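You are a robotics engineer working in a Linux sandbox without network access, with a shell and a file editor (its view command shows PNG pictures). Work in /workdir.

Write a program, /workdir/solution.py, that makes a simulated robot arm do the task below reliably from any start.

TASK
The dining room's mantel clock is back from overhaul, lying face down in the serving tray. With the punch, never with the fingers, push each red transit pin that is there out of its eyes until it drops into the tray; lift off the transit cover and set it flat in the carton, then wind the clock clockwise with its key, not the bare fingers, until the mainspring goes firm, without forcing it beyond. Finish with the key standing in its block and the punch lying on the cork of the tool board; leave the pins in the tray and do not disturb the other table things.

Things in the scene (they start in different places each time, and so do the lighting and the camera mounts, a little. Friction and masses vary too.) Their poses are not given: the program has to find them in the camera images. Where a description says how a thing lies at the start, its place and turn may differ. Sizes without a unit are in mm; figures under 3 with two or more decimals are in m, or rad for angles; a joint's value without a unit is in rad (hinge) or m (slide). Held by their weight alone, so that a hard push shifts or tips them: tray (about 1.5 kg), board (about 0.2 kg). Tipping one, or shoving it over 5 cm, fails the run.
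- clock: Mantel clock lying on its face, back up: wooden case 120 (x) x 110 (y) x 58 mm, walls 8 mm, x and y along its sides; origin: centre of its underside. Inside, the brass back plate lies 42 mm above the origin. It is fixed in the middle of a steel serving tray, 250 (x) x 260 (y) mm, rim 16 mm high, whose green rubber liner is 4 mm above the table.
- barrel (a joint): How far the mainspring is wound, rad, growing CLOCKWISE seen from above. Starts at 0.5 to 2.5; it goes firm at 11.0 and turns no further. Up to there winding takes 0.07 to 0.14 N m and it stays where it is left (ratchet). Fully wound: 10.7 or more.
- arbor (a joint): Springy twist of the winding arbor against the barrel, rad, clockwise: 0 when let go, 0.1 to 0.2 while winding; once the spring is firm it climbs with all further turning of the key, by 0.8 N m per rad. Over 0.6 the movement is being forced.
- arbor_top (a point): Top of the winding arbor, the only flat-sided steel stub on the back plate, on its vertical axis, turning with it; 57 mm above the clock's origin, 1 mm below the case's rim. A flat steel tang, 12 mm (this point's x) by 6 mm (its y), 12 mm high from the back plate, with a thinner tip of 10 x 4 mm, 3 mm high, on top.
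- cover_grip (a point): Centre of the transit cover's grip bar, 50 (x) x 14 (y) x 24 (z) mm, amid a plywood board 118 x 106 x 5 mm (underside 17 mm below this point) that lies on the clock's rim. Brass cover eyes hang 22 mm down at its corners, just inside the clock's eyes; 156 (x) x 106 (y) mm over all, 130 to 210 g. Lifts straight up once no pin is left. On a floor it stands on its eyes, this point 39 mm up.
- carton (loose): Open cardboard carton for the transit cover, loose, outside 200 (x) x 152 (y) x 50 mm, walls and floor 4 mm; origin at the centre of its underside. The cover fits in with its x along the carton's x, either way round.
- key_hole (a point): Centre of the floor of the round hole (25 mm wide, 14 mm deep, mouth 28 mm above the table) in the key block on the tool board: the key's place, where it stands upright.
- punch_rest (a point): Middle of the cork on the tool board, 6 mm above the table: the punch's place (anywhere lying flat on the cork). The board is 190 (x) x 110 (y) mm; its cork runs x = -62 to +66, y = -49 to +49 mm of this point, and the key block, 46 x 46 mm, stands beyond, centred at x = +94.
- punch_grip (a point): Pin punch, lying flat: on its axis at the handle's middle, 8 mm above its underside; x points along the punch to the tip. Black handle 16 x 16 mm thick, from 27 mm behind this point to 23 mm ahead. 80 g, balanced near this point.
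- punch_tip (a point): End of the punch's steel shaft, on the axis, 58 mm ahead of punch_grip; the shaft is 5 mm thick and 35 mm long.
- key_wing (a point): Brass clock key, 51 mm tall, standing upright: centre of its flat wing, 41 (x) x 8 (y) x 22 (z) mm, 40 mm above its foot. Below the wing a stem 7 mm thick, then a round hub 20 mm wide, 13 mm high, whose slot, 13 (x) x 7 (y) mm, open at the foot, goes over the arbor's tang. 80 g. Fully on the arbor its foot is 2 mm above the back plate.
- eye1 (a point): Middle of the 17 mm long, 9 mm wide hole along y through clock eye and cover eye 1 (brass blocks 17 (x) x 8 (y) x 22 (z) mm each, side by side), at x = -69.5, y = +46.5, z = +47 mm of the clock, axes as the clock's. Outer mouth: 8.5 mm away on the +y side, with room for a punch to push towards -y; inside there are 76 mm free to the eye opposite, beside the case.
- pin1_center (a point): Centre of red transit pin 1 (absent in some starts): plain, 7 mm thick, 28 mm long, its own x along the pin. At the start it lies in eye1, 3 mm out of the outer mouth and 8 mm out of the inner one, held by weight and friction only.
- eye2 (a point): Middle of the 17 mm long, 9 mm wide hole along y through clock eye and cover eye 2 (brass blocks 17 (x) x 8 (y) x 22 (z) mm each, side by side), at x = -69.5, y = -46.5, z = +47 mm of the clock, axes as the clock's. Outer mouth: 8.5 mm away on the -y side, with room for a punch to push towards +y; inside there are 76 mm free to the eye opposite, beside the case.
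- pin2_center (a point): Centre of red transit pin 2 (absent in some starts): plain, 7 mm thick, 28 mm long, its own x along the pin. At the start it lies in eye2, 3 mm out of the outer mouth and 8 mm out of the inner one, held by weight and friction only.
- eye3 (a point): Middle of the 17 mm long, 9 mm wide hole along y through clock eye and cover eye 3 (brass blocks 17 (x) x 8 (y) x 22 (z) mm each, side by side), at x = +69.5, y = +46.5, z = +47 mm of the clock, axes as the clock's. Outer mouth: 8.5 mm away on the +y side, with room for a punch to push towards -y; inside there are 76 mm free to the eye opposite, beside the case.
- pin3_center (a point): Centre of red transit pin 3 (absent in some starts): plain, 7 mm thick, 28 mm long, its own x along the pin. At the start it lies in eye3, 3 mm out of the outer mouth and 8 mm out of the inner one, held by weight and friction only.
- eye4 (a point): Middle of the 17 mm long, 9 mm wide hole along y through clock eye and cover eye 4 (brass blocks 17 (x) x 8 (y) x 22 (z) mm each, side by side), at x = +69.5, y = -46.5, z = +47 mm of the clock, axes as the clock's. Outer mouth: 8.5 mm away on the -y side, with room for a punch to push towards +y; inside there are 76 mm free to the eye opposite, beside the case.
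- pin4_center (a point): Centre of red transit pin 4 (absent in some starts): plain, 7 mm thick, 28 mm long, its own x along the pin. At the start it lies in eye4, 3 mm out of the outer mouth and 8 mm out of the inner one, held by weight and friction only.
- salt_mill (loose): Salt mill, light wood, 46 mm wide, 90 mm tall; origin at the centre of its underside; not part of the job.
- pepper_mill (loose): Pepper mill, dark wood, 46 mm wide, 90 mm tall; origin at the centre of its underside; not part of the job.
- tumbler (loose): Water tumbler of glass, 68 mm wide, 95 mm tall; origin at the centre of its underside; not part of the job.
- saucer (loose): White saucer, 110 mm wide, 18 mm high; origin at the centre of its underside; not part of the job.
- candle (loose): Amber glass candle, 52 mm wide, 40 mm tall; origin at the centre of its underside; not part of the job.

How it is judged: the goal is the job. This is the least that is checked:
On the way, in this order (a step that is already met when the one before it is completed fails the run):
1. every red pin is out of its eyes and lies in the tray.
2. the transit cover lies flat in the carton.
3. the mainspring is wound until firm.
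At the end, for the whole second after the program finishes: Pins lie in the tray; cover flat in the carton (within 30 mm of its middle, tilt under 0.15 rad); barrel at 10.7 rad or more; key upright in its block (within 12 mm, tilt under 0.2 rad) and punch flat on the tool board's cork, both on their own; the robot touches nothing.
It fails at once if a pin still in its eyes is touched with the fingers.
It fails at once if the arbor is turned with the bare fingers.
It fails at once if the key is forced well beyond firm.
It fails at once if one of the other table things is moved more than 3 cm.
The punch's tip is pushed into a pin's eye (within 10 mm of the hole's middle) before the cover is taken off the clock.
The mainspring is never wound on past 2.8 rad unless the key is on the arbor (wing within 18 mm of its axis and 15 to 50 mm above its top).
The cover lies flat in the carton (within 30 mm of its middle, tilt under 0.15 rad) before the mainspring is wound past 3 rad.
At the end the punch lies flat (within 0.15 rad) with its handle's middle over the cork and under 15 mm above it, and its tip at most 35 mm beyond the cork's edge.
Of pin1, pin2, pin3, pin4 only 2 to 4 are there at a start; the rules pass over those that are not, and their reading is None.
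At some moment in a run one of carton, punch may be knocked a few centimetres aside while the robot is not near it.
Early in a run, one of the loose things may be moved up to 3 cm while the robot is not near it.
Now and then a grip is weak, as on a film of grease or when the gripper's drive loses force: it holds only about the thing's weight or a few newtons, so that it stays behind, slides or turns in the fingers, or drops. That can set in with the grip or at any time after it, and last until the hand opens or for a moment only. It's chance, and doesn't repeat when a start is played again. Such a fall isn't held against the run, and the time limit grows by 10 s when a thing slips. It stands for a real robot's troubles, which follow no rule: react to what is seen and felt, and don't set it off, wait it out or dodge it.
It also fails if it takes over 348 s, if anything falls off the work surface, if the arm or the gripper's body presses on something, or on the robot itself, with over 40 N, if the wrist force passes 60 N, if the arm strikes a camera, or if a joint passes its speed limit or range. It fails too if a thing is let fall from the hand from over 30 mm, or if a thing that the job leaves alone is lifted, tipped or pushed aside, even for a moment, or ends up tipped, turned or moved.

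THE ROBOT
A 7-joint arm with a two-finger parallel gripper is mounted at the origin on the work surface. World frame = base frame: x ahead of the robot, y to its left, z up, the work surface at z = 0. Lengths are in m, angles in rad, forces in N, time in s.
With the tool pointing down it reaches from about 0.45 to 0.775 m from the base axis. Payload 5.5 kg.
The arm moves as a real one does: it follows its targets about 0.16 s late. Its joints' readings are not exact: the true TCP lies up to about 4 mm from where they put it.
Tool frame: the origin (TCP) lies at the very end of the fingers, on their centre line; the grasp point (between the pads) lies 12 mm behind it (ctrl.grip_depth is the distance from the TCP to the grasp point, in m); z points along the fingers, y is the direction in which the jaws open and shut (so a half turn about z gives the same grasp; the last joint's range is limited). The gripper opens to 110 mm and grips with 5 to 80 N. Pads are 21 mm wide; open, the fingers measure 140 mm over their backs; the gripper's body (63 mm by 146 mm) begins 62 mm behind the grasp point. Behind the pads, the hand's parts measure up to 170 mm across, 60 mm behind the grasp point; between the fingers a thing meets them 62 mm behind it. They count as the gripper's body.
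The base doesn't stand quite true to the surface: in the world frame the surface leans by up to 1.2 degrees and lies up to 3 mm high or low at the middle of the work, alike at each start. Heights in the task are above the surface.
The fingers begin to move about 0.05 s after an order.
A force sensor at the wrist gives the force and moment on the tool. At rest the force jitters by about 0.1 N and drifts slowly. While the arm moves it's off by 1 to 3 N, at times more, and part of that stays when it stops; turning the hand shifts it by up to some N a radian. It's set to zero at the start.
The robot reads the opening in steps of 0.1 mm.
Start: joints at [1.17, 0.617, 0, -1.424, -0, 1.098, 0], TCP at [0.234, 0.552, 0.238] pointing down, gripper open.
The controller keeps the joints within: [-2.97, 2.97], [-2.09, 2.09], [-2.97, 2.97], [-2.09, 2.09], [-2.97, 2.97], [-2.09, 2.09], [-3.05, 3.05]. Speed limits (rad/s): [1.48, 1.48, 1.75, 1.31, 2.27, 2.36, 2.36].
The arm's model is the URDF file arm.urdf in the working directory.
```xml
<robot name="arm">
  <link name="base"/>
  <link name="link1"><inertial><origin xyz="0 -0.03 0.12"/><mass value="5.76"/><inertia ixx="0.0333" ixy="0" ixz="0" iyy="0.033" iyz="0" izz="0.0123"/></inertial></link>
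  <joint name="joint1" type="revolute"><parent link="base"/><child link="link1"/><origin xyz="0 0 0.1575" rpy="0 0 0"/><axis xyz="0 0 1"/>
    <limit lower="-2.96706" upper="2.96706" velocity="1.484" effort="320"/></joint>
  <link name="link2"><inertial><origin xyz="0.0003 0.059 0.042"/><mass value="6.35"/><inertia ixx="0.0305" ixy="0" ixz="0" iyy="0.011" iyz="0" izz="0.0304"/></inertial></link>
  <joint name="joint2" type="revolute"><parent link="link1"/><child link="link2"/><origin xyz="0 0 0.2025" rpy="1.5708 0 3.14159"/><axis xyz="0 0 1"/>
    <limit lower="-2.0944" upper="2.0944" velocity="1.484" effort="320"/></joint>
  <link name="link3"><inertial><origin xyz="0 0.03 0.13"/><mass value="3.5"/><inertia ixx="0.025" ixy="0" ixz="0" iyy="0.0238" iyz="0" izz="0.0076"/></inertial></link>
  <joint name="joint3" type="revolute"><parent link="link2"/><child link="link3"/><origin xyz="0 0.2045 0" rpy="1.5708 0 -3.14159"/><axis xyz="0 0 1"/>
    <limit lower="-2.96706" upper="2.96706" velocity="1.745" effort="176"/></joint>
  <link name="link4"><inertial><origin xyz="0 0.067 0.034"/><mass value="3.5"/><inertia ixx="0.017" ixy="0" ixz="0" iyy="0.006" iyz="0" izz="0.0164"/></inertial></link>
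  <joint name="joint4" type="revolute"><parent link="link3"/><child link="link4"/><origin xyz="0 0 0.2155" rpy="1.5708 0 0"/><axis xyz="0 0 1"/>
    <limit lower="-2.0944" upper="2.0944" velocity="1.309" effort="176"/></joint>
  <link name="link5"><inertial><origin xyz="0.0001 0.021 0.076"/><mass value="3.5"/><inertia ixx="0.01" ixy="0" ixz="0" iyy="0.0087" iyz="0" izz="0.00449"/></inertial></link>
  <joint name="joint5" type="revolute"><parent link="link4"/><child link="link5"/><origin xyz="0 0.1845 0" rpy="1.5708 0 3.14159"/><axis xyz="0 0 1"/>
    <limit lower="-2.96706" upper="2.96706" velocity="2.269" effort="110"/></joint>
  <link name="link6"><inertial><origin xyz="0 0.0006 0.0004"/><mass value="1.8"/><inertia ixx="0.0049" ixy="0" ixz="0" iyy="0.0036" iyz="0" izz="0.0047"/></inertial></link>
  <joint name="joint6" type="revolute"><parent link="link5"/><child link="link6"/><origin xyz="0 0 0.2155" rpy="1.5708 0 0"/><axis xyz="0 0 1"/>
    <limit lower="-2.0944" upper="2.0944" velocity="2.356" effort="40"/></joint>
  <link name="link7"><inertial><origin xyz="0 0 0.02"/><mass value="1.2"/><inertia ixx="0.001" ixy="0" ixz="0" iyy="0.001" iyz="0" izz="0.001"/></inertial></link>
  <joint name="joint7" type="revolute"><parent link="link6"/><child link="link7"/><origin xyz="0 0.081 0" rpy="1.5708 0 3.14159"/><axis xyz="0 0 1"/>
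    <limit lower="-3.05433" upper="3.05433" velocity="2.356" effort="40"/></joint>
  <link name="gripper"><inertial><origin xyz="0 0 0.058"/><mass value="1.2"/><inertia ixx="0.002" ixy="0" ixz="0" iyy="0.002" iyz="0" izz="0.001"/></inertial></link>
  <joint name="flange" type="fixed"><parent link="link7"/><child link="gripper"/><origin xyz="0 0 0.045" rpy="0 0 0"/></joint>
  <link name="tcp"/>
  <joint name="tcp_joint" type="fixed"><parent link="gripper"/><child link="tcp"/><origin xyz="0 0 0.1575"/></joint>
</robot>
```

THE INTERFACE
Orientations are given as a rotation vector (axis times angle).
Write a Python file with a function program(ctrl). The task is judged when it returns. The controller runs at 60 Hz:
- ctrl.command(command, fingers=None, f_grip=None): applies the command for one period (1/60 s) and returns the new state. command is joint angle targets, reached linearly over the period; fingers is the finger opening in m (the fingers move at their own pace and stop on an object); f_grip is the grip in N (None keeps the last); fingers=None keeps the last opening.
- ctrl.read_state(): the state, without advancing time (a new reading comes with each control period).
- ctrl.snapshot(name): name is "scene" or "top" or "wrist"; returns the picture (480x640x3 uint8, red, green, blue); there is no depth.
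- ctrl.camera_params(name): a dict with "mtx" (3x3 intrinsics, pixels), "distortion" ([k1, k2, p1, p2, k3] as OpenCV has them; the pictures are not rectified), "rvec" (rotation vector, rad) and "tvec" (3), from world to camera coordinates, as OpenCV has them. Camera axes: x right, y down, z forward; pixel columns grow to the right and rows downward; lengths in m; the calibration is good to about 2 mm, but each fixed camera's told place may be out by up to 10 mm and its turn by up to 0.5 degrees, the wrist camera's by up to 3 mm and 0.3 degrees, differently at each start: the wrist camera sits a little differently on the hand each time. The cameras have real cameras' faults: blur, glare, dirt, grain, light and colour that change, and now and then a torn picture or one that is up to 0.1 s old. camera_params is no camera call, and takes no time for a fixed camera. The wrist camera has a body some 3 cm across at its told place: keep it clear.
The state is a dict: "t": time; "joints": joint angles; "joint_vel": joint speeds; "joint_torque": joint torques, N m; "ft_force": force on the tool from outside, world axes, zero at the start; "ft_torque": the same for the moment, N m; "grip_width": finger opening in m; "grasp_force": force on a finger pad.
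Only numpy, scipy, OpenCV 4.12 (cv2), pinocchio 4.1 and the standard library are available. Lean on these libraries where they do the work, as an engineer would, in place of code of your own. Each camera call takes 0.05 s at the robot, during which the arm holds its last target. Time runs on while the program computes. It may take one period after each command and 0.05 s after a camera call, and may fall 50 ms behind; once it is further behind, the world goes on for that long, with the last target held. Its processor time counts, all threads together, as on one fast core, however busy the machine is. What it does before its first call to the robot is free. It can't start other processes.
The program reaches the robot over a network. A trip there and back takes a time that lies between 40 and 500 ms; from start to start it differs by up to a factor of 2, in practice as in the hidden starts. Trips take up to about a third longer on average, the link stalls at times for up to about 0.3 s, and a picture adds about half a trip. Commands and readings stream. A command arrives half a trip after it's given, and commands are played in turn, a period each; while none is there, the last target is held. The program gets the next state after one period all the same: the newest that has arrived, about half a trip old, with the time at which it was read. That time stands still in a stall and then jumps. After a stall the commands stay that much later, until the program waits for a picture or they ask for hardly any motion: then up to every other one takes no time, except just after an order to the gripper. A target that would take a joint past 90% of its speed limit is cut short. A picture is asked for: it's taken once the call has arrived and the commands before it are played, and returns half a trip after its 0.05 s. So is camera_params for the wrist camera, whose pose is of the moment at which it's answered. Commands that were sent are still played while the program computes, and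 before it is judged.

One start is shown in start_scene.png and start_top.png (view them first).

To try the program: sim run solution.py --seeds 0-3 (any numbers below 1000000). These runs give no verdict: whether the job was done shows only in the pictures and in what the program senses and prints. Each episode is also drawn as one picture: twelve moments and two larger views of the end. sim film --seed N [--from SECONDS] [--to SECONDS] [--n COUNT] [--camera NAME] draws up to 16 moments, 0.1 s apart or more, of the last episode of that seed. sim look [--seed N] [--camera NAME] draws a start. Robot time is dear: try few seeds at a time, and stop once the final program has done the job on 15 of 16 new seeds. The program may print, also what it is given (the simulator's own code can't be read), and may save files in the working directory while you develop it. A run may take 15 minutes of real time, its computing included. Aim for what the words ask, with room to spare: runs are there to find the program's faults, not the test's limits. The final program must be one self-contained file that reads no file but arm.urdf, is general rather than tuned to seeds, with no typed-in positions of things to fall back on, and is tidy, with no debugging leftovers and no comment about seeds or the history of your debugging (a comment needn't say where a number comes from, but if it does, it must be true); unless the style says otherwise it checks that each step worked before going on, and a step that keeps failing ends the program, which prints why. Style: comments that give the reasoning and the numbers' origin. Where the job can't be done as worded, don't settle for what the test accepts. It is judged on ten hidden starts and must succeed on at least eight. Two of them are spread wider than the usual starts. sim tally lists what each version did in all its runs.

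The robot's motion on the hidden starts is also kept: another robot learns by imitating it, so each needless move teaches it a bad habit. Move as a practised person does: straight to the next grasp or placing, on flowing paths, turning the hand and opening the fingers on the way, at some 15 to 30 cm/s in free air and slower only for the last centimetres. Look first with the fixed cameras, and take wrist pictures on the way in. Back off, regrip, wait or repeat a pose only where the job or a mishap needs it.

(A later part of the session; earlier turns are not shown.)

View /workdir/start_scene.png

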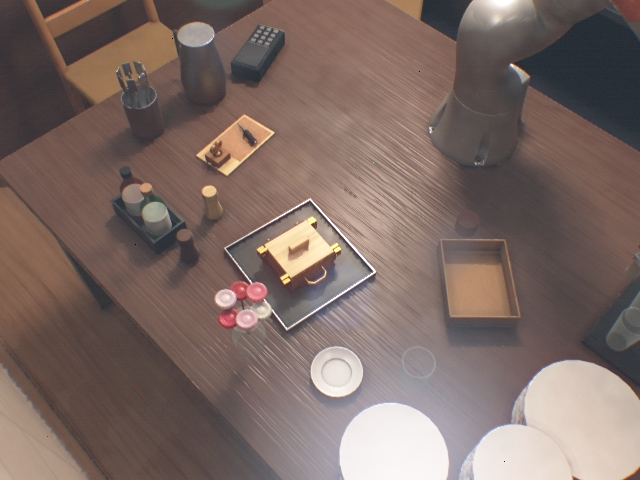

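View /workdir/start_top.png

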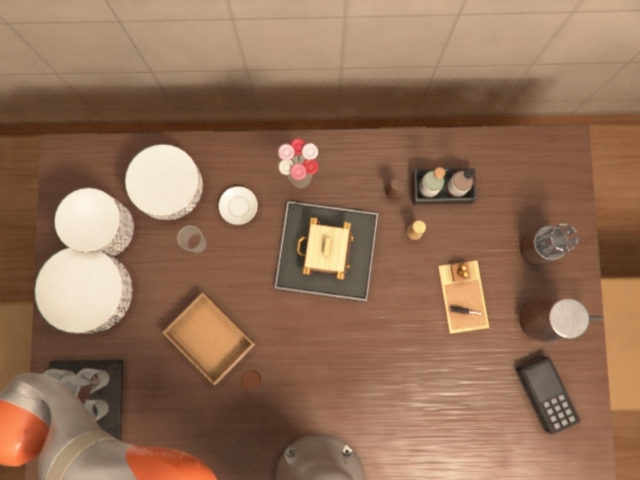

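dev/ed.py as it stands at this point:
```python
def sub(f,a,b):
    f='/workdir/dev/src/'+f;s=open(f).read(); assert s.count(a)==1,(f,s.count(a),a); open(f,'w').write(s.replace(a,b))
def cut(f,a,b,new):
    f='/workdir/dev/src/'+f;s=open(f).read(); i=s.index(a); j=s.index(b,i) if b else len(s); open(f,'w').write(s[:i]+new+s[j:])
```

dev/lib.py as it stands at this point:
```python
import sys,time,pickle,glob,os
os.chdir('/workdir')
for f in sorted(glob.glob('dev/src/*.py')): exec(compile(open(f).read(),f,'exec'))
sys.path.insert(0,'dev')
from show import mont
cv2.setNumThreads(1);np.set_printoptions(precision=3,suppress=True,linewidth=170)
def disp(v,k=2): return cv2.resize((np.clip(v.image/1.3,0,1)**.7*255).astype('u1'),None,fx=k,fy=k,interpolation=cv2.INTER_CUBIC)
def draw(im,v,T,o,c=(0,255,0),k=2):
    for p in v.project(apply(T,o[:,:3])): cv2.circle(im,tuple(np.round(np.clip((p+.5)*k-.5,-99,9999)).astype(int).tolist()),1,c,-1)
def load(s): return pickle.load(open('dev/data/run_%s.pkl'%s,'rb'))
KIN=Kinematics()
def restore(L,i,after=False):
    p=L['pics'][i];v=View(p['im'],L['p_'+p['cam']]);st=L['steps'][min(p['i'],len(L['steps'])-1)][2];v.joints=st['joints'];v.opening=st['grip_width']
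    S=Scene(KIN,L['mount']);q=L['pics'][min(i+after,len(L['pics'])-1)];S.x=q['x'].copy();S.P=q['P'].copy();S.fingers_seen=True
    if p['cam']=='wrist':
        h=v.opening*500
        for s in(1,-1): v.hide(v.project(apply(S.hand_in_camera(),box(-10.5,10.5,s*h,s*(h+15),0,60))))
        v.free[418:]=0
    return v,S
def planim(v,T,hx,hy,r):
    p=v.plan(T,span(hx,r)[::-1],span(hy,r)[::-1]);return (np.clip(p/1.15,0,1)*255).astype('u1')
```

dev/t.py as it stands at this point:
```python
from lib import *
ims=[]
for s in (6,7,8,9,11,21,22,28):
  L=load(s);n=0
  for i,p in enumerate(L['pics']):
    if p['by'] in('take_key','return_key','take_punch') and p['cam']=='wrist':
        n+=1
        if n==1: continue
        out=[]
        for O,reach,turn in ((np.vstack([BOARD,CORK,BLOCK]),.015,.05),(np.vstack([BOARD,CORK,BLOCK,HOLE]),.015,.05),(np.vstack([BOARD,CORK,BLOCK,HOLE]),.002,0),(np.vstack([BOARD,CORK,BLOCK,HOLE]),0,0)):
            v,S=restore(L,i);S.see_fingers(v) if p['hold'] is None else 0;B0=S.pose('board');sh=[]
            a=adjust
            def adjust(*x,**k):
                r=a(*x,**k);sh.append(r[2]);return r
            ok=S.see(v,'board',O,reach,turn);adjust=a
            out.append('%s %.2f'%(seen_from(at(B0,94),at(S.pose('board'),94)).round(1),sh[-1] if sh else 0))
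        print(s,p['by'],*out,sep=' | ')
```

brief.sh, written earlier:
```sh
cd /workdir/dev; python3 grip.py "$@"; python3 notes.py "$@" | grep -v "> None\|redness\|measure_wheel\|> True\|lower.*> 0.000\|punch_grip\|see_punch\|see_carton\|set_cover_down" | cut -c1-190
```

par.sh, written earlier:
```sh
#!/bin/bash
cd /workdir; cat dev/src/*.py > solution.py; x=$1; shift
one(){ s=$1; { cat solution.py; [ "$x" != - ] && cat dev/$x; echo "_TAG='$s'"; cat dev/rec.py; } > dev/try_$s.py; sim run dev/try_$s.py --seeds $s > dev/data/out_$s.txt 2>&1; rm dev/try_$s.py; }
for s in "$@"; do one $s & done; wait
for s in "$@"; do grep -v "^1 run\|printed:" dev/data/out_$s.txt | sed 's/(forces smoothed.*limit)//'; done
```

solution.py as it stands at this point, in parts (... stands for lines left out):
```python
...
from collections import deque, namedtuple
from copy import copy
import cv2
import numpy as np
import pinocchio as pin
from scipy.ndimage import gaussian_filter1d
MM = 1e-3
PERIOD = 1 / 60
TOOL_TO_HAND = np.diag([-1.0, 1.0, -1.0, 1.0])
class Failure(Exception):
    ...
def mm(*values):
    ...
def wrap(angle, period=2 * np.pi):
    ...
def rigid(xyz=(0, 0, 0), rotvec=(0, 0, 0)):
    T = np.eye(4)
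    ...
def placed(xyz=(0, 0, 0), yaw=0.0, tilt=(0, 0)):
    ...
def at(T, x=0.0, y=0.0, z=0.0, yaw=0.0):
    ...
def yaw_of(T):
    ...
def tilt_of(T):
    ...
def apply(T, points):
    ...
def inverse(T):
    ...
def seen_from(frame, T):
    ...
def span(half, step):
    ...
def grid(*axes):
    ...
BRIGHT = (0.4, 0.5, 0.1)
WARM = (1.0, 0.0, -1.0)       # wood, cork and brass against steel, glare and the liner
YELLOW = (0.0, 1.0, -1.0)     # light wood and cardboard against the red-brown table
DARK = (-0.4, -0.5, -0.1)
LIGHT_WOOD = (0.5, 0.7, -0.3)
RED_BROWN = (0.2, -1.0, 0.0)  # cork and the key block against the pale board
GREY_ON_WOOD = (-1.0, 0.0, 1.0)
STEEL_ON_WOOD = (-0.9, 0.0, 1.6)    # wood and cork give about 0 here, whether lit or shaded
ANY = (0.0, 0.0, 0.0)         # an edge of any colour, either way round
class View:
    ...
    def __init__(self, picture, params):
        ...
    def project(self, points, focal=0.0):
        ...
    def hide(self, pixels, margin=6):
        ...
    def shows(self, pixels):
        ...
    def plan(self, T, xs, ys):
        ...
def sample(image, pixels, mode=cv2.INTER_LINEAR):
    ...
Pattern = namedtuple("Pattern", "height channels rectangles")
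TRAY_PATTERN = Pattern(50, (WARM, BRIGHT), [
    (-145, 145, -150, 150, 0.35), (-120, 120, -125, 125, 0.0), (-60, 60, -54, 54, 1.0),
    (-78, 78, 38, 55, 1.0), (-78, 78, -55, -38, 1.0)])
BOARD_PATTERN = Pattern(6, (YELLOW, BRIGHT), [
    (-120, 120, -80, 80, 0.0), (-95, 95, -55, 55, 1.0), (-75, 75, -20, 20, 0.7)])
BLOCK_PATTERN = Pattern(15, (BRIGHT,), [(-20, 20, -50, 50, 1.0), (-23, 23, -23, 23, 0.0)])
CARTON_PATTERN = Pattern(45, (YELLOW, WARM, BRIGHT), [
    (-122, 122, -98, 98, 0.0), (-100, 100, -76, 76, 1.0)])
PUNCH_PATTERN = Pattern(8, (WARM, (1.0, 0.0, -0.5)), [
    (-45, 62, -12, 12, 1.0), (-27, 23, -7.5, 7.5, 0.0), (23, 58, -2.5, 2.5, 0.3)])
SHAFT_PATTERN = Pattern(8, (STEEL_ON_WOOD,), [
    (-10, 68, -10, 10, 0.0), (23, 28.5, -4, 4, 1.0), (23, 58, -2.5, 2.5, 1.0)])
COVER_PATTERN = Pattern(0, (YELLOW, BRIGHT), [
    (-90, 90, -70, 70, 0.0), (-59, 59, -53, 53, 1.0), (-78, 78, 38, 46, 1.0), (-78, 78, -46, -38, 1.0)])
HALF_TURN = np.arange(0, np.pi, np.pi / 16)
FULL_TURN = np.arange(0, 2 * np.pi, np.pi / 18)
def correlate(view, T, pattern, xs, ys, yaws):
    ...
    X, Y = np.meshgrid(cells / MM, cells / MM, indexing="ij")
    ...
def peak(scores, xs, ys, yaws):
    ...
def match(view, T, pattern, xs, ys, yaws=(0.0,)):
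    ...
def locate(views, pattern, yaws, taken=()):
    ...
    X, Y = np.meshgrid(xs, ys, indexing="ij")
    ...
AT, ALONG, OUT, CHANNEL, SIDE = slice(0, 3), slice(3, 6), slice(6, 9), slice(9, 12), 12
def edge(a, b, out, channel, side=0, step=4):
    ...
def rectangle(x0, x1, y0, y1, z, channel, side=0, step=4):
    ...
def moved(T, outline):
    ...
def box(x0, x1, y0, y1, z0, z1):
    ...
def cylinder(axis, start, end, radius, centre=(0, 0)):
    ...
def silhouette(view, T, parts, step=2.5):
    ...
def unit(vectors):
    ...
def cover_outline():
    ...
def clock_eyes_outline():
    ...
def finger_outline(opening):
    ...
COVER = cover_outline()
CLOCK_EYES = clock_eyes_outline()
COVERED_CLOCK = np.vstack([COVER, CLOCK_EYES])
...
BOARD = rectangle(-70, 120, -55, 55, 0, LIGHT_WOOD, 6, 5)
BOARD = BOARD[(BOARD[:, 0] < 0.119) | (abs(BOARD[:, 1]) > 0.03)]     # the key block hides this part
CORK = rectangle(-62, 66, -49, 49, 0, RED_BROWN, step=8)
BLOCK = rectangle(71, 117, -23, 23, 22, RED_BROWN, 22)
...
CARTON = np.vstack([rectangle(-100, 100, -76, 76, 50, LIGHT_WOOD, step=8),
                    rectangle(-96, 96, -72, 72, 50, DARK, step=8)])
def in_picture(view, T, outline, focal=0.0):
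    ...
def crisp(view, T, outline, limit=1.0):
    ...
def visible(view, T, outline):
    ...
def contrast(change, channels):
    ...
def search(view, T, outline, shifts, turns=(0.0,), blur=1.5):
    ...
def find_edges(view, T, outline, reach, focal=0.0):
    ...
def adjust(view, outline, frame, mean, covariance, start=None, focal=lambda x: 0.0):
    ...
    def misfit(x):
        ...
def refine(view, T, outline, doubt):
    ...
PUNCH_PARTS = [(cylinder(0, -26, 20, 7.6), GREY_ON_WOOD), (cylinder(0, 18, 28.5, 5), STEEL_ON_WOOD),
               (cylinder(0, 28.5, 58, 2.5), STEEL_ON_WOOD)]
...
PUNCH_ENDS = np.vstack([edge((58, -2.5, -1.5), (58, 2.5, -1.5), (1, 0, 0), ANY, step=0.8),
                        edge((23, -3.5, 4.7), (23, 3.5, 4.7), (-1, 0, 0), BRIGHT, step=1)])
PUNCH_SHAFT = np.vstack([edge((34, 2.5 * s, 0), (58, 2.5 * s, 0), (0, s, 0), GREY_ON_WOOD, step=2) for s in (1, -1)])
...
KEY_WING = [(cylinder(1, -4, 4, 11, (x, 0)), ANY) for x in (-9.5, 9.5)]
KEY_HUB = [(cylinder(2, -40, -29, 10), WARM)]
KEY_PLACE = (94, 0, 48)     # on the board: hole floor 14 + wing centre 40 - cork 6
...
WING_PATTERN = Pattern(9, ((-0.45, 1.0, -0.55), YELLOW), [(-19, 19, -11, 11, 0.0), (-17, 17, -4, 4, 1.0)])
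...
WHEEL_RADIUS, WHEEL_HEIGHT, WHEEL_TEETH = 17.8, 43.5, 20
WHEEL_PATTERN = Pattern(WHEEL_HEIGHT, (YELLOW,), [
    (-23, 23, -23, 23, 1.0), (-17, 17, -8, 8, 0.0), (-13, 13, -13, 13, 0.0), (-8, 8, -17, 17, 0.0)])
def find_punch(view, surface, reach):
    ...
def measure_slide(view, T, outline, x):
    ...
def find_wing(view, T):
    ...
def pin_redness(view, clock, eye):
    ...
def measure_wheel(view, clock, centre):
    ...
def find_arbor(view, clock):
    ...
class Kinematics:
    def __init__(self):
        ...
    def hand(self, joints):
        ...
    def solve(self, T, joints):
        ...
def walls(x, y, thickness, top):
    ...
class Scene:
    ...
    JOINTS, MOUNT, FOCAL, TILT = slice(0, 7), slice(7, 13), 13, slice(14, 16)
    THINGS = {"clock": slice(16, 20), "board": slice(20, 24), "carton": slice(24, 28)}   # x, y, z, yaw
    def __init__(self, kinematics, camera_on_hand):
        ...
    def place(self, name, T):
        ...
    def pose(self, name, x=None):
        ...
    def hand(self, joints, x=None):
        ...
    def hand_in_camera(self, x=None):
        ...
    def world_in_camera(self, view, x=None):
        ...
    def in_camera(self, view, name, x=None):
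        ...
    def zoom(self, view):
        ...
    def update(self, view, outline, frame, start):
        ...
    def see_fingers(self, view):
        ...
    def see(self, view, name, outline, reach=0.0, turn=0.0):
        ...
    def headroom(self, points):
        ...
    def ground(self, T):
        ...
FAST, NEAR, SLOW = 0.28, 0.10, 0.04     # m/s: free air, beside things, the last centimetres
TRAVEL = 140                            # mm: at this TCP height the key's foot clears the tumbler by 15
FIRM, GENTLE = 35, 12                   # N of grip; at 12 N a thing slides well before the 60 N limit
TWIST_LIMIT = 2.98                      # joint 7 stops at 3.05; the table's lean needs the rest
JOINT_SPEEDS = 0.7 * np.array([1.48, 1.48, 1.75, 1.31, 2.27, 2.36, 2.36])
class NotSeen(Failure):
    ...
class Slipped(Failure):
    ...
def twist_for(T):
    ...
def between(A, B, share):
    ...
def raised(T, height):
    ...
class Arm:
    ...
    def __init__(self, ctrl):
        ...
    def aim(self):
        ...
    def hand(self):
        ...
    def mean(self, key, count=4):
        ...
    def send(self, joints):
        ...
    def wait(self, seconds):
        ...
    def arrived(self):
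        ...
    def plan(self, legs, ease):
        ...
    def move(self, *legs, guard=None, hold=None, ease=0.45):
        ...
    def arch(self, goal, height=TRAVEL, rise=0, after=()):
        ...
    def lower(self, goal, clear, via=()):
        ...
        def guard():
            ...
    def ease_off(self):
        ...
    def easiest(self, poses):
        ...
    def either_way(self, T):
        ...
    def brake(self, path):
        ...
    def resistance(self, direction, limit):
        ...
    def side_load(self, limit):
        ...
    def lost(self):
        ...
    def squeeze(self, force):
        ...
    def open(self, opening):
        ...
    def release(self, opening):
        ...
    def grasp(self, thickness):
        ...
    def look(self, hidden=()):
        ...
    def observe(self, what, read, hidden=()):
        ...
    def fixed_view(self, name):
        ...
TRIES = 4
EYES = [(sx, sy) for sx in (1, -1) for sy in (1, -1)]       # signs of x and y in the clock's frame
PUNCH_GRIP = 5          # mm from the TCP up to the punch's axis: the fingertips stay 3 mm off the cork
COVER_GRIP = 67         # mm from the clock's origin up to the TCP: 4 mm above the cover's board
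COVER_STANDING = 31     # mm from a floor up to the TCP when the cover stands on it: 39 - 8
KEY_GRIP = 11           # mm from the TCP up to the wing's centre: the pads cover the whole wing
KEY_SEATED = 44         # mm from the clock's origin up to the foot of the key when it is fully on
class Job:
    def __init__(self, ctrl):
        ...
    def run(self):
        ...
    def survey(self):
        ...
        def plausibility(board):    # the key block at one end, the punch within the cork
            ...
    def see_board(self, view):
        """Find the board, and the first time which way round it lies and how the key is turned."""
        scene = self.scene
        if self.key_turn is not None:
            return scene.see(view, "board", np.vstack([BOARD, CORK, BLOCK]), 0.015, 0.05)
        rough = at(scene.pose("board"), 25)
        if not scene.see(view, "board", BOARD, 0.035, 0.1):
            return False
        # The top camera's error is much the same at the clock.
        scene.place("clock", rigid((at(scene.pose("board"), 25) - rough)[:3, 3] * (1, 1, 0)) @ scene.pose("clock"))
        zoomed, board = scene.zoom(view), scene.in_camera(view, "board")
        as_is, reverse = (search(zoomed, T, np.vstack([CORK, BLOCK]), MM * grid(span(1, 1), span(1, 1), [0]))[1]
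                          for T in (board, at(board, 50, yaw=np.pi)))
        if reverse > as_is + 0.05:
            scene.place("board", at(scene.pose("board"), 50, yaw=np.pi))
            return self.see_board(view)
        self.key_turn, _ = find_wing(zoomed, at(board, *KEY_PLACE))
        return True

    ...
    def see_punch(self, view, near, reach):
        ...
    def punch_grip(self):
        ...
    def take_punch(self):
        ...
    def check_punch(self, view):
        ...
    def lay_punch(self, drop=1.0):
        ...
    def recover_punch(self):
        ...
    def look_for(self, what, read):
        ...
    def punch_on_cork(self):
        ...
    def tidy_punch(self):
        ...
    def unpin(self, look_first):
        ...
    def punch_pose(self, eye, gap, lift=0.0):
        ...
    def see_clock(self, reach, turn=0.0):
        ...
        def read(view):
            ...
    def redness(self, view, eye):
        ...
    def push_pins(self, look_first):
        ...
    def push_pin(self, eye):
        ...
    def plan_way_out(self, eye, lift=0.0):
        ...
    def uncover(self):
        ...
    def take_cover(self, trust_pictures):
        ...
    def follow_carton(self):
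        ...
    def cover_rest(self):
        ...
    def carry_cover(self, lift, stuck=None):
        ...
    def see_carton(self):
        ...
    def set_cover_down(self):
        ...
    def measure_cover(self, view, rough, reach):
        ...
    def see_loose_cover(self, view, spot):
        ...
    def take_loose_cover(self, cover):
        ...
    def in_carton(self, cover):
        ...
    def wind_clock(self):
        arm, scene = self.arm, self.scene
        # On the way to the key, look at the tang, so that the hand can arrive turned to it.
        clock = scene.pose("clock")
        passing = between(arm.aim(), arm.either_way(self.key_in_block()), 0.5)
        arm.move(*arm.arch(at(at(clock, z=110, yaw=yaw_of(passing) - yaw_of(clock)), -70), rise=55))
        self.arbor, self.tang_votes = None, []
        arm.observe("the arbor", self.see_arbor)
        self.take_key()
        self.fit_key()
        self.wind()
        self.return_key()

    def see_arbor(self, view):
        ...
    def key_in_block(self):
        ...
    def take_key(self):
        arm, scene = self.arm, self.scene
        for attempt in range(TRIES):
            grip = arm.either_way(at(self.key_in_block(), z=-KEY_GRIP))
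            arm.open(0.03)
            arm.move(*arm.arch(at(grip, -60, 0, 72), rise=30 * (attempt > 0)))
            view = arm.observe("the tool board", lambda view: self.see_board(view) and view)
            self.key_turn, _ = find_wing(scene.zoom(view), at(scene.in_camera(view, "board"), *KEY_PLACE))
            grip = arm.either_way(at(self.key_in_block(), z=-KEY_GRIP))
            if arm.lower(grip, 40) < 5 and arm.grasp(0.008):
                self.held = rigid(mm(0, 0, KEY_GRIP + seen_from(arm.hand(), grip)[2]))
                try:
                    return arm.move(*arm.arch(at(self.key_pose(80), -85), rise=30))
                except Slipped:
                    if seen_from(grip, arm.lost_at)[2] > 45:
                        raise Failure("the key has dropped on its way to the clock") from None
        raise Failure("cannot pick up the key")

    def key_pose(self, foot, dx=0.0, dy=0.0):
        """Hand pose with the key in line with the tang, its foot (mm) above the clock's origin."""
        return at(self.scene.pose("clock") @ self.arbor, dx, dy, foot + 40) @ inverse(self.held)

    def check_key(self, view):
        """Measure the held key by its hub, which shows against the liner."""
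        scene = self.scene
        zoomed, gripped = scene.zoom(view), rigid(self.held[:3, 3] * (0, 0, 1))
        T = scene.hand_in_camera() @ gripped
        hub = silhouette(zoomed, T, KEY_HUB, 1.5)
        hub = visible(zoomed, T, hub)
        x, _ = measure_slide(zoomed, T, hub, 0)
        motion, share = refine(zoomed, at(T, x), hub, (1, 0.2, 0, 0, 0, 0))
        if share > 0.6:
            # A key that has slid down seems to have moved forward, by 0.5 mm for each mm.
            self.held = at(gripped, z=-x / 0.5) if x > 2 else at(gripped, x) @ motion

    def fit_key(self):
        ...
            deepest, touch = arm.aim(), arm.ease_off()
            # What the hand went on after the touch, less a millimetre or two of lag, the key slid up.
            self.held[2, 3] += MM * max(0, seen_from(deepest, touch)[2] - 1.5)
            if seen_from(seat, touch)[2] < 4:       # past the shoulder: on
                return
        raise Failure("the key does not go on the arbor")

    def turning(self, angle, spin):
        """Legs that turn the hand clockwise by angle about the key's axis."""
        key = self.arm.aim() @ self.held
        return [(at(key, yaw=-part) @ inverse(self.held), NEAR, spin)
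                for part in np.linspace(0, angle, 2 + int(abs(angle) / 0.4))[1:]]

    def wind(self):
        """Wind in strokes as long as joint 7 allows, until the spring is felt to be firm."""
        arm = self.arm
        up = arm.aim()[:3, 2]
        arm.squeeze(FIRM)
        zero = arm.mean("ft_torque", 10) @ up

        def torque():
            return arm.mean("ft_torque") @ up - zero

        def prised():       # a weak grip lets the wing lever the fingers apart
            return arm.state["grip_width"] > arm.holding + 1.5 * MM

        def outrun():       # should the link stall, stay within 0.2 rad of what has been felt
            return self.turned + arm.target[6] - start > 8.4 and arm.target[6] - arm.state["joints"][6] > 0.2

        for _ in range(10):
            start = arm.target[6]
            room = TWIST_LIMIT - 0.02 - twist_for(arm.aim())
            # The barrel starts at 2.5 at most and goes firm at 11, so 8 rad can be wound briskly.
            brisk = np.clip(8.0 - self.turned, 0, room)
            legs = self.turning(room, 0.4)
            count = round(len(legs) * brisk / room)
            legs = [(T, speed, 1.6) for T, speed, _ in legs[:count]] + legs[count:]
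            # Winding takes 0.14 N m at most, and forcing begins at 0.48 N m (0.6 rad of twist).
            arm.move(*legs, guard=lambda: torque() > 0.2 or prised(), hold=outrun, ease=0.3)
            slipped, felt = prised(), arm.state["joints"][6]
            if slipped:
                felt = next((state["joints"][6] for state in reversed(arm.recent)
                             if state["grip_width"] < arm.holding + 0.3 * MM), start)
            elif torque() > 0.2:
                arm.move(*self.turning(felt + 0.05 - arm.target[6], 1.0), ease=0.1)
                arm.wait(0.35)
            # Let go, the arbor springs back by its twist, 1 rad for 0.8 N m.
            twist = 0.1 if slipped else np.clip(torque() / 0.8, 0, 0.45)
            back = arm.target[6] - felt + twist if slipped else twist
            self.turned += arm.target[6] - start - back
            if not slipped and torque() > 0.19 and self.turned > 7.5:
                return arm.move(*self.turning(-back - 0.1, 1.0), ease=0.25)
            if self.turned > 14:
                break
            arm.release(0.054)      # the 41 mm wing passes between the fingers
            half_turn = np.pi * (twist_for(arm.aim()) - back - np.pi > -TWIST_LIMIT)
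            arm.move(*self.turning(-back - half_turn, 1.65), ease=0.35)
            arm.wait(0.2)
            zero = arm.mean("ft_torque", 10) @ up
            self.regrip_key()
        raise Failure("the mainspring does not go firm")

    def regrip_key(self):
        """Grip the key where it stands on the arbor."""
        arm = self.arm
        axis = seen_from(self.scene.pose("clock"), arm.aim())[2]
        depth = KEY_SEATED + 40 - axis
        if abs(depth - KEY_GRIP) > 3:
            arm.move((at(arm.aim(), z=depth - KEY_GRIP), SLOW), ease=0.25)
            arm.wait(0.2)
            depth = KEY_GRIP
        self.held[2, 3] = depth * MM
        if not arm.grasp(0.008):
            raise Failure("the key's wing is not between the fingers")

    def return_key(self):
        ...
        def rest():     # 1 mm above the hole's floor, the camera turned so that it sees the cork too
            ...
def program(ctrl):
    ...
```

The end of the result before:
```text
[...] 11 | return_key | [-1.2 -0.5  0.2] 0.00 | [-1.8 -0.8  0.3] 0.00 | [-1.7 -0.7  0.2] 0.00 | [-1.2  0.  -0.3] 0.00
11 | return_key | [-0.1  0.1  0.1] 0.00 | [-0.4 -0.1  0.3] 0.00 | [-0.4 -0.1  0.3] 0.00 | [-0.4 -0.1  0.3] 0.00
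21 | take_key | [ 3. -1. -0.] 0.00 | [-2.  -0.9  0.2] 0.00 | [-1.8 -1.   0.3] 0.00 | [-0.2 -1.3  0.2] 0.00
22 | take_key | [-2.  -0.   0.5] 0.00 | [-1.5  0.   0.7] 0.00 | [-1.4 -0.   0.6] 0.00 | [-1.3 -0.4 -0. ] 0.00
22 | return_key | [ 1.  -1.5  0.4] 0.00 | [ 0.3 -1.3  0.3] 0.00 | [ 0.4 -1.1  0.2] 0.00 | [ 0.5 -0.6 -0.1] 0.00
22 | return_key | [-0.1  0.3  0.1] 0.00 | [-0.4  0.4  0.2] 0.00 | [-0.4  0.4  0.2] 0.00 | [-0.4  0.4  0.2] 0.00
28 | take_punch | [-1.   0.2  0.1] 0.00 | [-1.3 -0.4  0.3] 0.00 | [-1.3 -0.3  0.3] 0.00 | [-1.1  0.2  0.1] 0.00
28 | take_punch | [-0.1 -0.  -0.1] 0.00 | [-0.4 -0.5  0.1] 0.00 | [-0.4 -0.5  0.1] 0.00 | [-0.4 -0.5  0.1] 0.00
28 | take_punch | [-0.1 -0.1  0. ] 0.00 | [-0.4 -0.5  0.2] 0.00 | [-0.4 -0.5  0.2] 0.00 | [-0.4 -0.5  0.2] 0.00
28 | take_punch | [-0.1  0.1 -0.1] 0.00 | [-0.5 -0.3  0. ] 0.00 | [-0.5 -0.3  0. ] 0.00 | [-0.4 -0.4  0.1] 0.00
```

```bash
cd /workdir/dev; cat > e.py <<'E'
from ed import *
sub('f_job.py','np.vstack([BOARD, CORK, BLOCK]), 0.015, 0.05)','np.vstack([BOARD, CORK, BLOCK, HOLE]), 0.008, 0.05)')
sub('f_job.py','''        self.fit_key()
        self.wind()
''','''        self.fit_and_wind()
''')
sub('f_job.py','''                self.held = rigid(mm(0, 0, KEY_GRIP + seen_from(arm.hand(), grip)[2]))
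''','''                self.held = self.gripped = gripped_as(arm.aim(), at(grip, z=KEY_GRIP))
''')
cut('f_job.py','    def check_key','    def turning','''    def check_key(self, view, first):
        """Measure the held key by its hub, which shows against the liner."""
        scene, gripped = self.scene, self.held.copy()
        gripped[:2, 3] = 0
        zoomed, T = scene.zoom(view), scene.hand_in_camera() @ gripped
        hub = visible(zoomed, T, silhouette(zoomed, T, KEY_HUB, 1.5))
        x, _ = measure_slide(zoomed, T, hub, 0)
        motion, share = refine(zoomed, at(T, x), hub, (1, 0.2, 0, 0, 0, 0))
        if share > 0.6:
            # A key that has slid down seems to have moved forward, by 0.5 mm for each mm.  That is
            # likelier than a grip 2 mm off centre, so it is the reading that is tried first.
            self.held = at(gripped, z=-x / 0.5) if first and x > 2 else at(gripped, x) @ motion

    def fit_and_wind(self):
        """Set the key on the tang and wind.  The slot takes the tang's tip 1.5 mm off centre and
        its shoulder 0.5 mm; after a miss comes a fresh look, then a search in steps of that size."""
        arm = self.arm
        offsets = [(0, 0), (0, 0), (0.9, 0), (-0.9, 0), (0, 0.8), (0, -0.8), (0, 0), (0, 0)]
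        for attempt, offset in enumerate(offsets):
            if offset == (0, 0):
                if attempt:
                    arm.move((at(arm.aim(), z=22), NEAR), (at(self.key_pose(80), -85), FAST))
                arm.observe("the arbor", lambda view: self.check_key(view, attempt == 0) or self.see_arbor(view))
                if attempt >= 6:    # the tang may point at a neighbouring tooth after all
                    self.arbor = placed(self.arbor[:3, 3], self.tang_ways[attempt - 5])
                approach = [(self.key_pose(72), 0.2), (self.key_pose(60), SLOW)]
            else:
                approach = [(self.key_pose(59, *offset), SLOW)]
            if self.seat_key(approach, offset):
                if self.wind():
                    return
                self.held = self.gripped.copy()
        raise Failure("the key does not go on the arbor")

    def seat_key(self, approach, offset):
        """Lower the key over the tang; returns whether it seems to have gone on."""
        arm = self.arm
        seat = self.key_pose(KEY_SEATED + 1, *offset)
        arm.squeeze(GENTLE)
        arm.move(*approach, ease=0.35)
        # The tip's top is at 57 and the shoulder at 54.  A touch is felt some 0.4 s late,
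        # so the key passes them at 7 mm/s.
        if arm.move((self.key_pose(52, *offset), 0.007), (seat, 0.02), guard=arm.resistance(seat[:3, 2], 6), ease=0.2):
            return True
        deepest, touch = arm.aim(), arm.ease_off()
        # What the hand went on after the touch, less a millimetre or two of lag, the key slid up.
        self.held[2, 3] += MM * max(0, seen_from(deepest, touch)[2] - 1.5)
        return seen_from(seat, touch)[2] < 5        # well past the shoulder

''')
sub('f_job.py','''        """Wind in strokes as long as joint 7 allows, until the spring is felt to be firm."""
        arm = self.arm
        up = arm.aim()[:3, 2]
''','''        """Wind in strokes as long as joint 7 allows, until the spring is felt to be firm.

        Returns False, still holding the key, if it turns idly and so cannot be on the tang.
        """
        arm = self.arm
        up = self.scene.pose("clock")[:3, 2]
''')
sub('f_job.py','''        def outrun():''','''        def idle():         # by 0.7 rad all play and twist are taken up, and winding needs 0.07 N m
            return self.turned == 0 and 0.7 < arm.state["joints"][6] - start < 1.0 \\
                and arm.mean("ft_torque", 10) @ up - zero < 0.035

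        def outrun():''')
sub('f_job.py','''            arm.move(*legs, guard=lambda: torque() > 0.2 or prised(), hold=outrun, ease=0.3)
''','''            arm.move(*legs, guard=lambda: torque() > 0.2 or prised() or idle(), hold=outrun, ease=0.3)
            if idle() and not prised():
                return False
''')
sub('f_job.py','''        self.held[2, 3] = depth * MM
''','''        self.held[2, 3] = depth * MM
''')
E
python3 e.py; cat src/*.py > ../solution.py; cat > t.py <<'E'
from lib import *
# winding torque early in the first stroke
for s in (6,7,8,9,11,21,22):
    L=load(s);t0=[float(n[:6]) for n in L['notes'] if 'fit_key' in n][0];S=[x[2] for x in L['steps'] if t0-.2<x[2]['t']<t0+2]
    z=np.mean([x['ft_torque'][2] for x in S[:10]]);q=S[10]['joints'][6]
    print(s,np.array([x['ft_torque'][2]-z for x in S if .45<x['joints'][6]-q<1.0])[::2])
E
python3 t.py; ./par.sh - 18 21 28; bash brief.sh 18 21 28
```

```text
6 [0.135 0.133 0.134 0.138 0.131 0.135 0.142 0.151 0.144 0.144 0.143]
7 [0.12  0.124 0.126 0.124 0.119 0.126 0.132 0.122 0.131 0.136 0.132]
8 [0.117 0.117 0.124 0.125 0.128 0.123 0.134 0.133 0.129 0.138 0.137]
9 [0.11  0.115 0.105 0.109 0.114 0.104 0.104 0.122 0.107 0.107 0.1  ]
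11 [0.108 0.109 0.121 0.118 0.123 0.128 0.128 0.129 0.133 0.126 0.124]
21 [-0.009 -0.002  0.001 -0.003 -0.     0.005 -0.001 -0.004  0.006 -0.008]
22 [0.105 0.107 0.109 0.116 0.117 0.114 0.113 0.112 0.124 0.122]
seed 18: ran (86.83 s, 1.98 s of it while the program computed)
  peaks : {'wrist_N': 5.85, 'joint_speed': 0.7}
    Done: pins in the tray, cover in the carton, clock wound, key and punch put back.
seed 18 drawn, picture: /workdir/pics/film_35_18.png
seed 21: ran (104.07 s, 3.62 s of it while the program computed)
  peaks : {'wrist_N': 23.85, 'joint_speed': 0.7}
    Done: pins in the tray, cover in the carton, clock wound, key and punch put back.
seed 21 drawn, picture: /workdir/pics/film_36_21.png
seed 28: ran (57.22 s, 4.28 s of it while the program computed)
  peaks : {'wrist_N': 3.62, 'joint_speed': 0.7}
    Stopped: cannot make out the cover
seed 28 drawn, picture: /workdir/pics/film_37_28.png
18 ['9.1:5.3N/35 w15.9', '9.2:0.0N/35 w12.6', '68.8:26.2N/35 w8.0', '68.9:14.8N/35 w8.0', '68.9:8.7N/35 w8.0', '68.9:6.6N/35 w8.2']
21 ['9.9:5.2N/35 w15.9', '64.7:6.2N/35 w8.0', '65.1:0.0N/35 w6.1']
28 ['39.5:4.4N/35 w13.9', '40.0:0.0N/35 w12.5']
==  18
   6.3 find_wing  -> (2.251, 0.690)
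         low share 0.65 of 127
   6.3 find_punch 0.080 -> (T[-3.2 -8.9  8. ] yaw 0.060, 0.537)
   9.5 push_pins RAISED Slipped('it left the fingers')
         low share 0.68 of 132
  11.0 find_punch 0.080 -> (T[ 0.1 -1.7  8. ] yaw -0.015, 0.536)
  16.0 measure_slide 0 -> (-0.100, 0.458)
  17.8 measure_slide -0.100 -> (-0.100, 0.527)
  23.4 measure_slide -0.100 -> (0.100, 0.680)
         low share 0.66 of 70
  41.3 measure_cover 0.008 -> T[320.  319.  -22.7] yaw 1.946
  44.4 find_arbor  -> ([ 0.0125 -0.0119], [-0.07  0.25  0.56  0.88  1.19  1.5   1.82  2.13  2.45  2.76], [0.03 0.01 0.07 0.09 0.15 0.42 1.   0.4  0.12 0.06])
  46.7 find_wing  -> (2.251, 0.654)
  51.3 measure_slide 0 -> (0.500, 0.627)
  51.3 find_arbor  -> ([ 0.0131 -0.0117], [-0.07  0.25  0.56  0.87  1.19  1.5   1.82  2.13  2.45  2.76], [0.18 0.13 0.1  0.13 0.22 0.51 1.   0.77 0.38 0.23])
         low share 0.60 of 121
  82.1 find_punch 0.110 -> (T[15.2 -0.   8. ] yaw -3.137, 0.604)
  85.3 find_wing  -> (0.105, 0.544)
==  21
   7.0 find_wing  -> (0.314, 0.621)
   7.0 find_punch 0.080 -> (T[ -7.8 -10.5   8. ] yaw 0.046, 0.655)
  12.6 measure_slide 0 -> (1.800, 0.615)
  14.5 measure_slide 1.800 -> (1.700, 0.328)
  16.8 measure_slide 1.800 -> (1.700, 0.347)
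  21.1 measure_slide 1.800 -> (1.100, 0.398)
  27.0 measure_slide 1.800 -> (0.800, 0.362)
  31.0 measure_slide 1.800 -> (0.800, 0.315)
  37.3 lower 60 -> 2.171
         low share 0.57 of 113
         low share 0.18 of 45
  56.5 measure_cover 0.008 -> T[413.7 365.2 -21.7] yaw -0.687
  59.4 find_arbor  -> ([ 0.0122 -0.011 ], [0.06 0.37 0.69 1.   1.32 1.63 1.94 2.26 2.57 2.89], [0.04 0.05 0.29 0.63 1.   0.51 0.32 0.19 0.1  0.05])
         low share 0.63 of 171
  62.2 find_wing  -> (0.367, 0.661)
         low share 0.64 of 173
  67.2 find_wing  -> (0.367, 0.659)
  72.7 measure_slide 0 -> (0.500, 0.435)
         low share 0.67 of 51
  72.7 find_arbor  -> ([ 0.0131 -0.0125], [0.06 0.37 0.69 1.   1.32 1.63 1.95 2.26 2.57 2.89], [0.03 0.09 0.21 0.52 1.   0.61 0.31 0.18 0.08 0.04])
  99.0 find_punch 0.110 -> (T[17.4 -0.4  8. ] yaw 3.130, 0.532)
 102.4 find_wing  -> (0.000, 0.695)
==  28
   6.6 find_wing  -> (0.052, 0.504)
   6.6 find_punch 0.080 -> (T[  0.8 -13.7   8. ] yaw -0.005, 0.443)
  12.0 measure_slide 0 -> (-1.000, 0.529)
  13.8 measure_slide -1.000 -> (-1.100, 0.653)
  17.6 measure_slide -1.000 -> (-1.100, 0.639)
  23.4 measure_slide -1.000 -> (-0.800, 0.581)
  27.3 measure_slide -1.000 -> (-0.700, 0.628)
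  40.3 carry_cover RAISED Slipped('it left the fingers')
  40.3 take_cover RAISED Slipped('it left the fingers')
         low share 0.54 of 138
         low share 0.54 of 138
         low share 0.53 of 138
         low share 0.36 of 138
         low share 0.37 of 138
         low share 0.35 of 138
         low share 0.56 of 138
         low share 0.54 of 138
         low share 0.54 of 138
         low share 0.53 of 138
         low share 0.54 of 138
         low share 0.51 of 138
         low share 0.50 of 138
         low share 0.51 of 138
         low share 0.51 of 138
         low share 0.14 of 138
         low share 0.14 of 138
         low share 0.19 of 138
         low share 0.17 of 138
         low share 0.22 of 138
         low share 0.24 of 138
         low share 0.15 of 138
         low share 0.16 of 138
         low share 0.15 of 138
         low share 0.28 of 138
         low share 0.36 of 138
         low share 0.37 of 138
         low share 0.17 of 138
         low share 0.17 of 138
         low share 0.17 of 138
         low share 0.40 of 138
         low share 0.41 of 138
         low share 0.41 of 138
         low share 0.33 of 138
         low share 0.37 of 138
         low share 0.38 of 138
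         low share 0.34 of 138
         low share 0.35 of 138
         low share 0.36 of 138
         low share 0.32 of 138
         low share 0.34 of 138
         low share 0.34 of 138
         low share 0.33 of 138
         low share 0.30 of 138
         low share 0.30 of 138
         low share 0.51 of 138
         low share 0.52 of 138
         low share 0.52 of 138
         low share 0.66 of 138
         low share 0.64 of 138
         low share 0.64 of 138
  45.0 measure_cover 0.012 -> T[516.1 118.1  43.3] yaw -0.344
  45.0 see_loose_cover  -> T[516.1 118.1  43.3] yaw -0.344
  45.0 look_for the cover -> T[516.1 118.1  43.3] yaw -0.344
  45.0 in_carton  -> False
         low share 0.53 of 119
         low share 0.55 of 119
         low share 0.55 of 119
         low share 0.60 of 119
         low share 0.60 of 118
         low share 0.60 of 118
  47.6 measure_cover 0.012 -> T[502.2 113.8  34.9] yaw -0.322
  49.6 grasp 0.014 -> False
  50.9 take_loose_cover RAISED Slipped("the cover's grip bar was missed")
         low share 0.51 of 138
         low share 0.51 of 138
         low share 0.51 of 138
         low share 0.38 of 138
         low share 0.38 of 138
         low share 0.39 of 138
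         low share 0.55 of 138
         low share 0.55 of 138
         low share 0.55 of 138
  52.5 measure_cover 0.012 -> T[493.4  81.8  55.9] yaw -0.315
  52.5 see_loose_cover  -> T[493.4  81.8  55.9] yaw -0.315
  52.5 look_for the cover -> T[493.4  81.8  55.9] yaw -0.315
  52.5 in_carton  -> False
         low share 0.46 of 121
         low share 0.48 of 124
         low share 0.53 of 126
         low share 0.48 of 121
         low share 0.49 of 124
         low share 0.49 of 124
         low share 0.47 of 121
         low share 0.50 of 123
         low share 0.49 of 128
  55.8 take_loose_cover RAISED NotSeen('cannot make out the cover')
  55.8 uncover RAISED NotSeen('cannot make out the cover')
  55.8 run RAISED NotSeen('cannot make out the cover')
```

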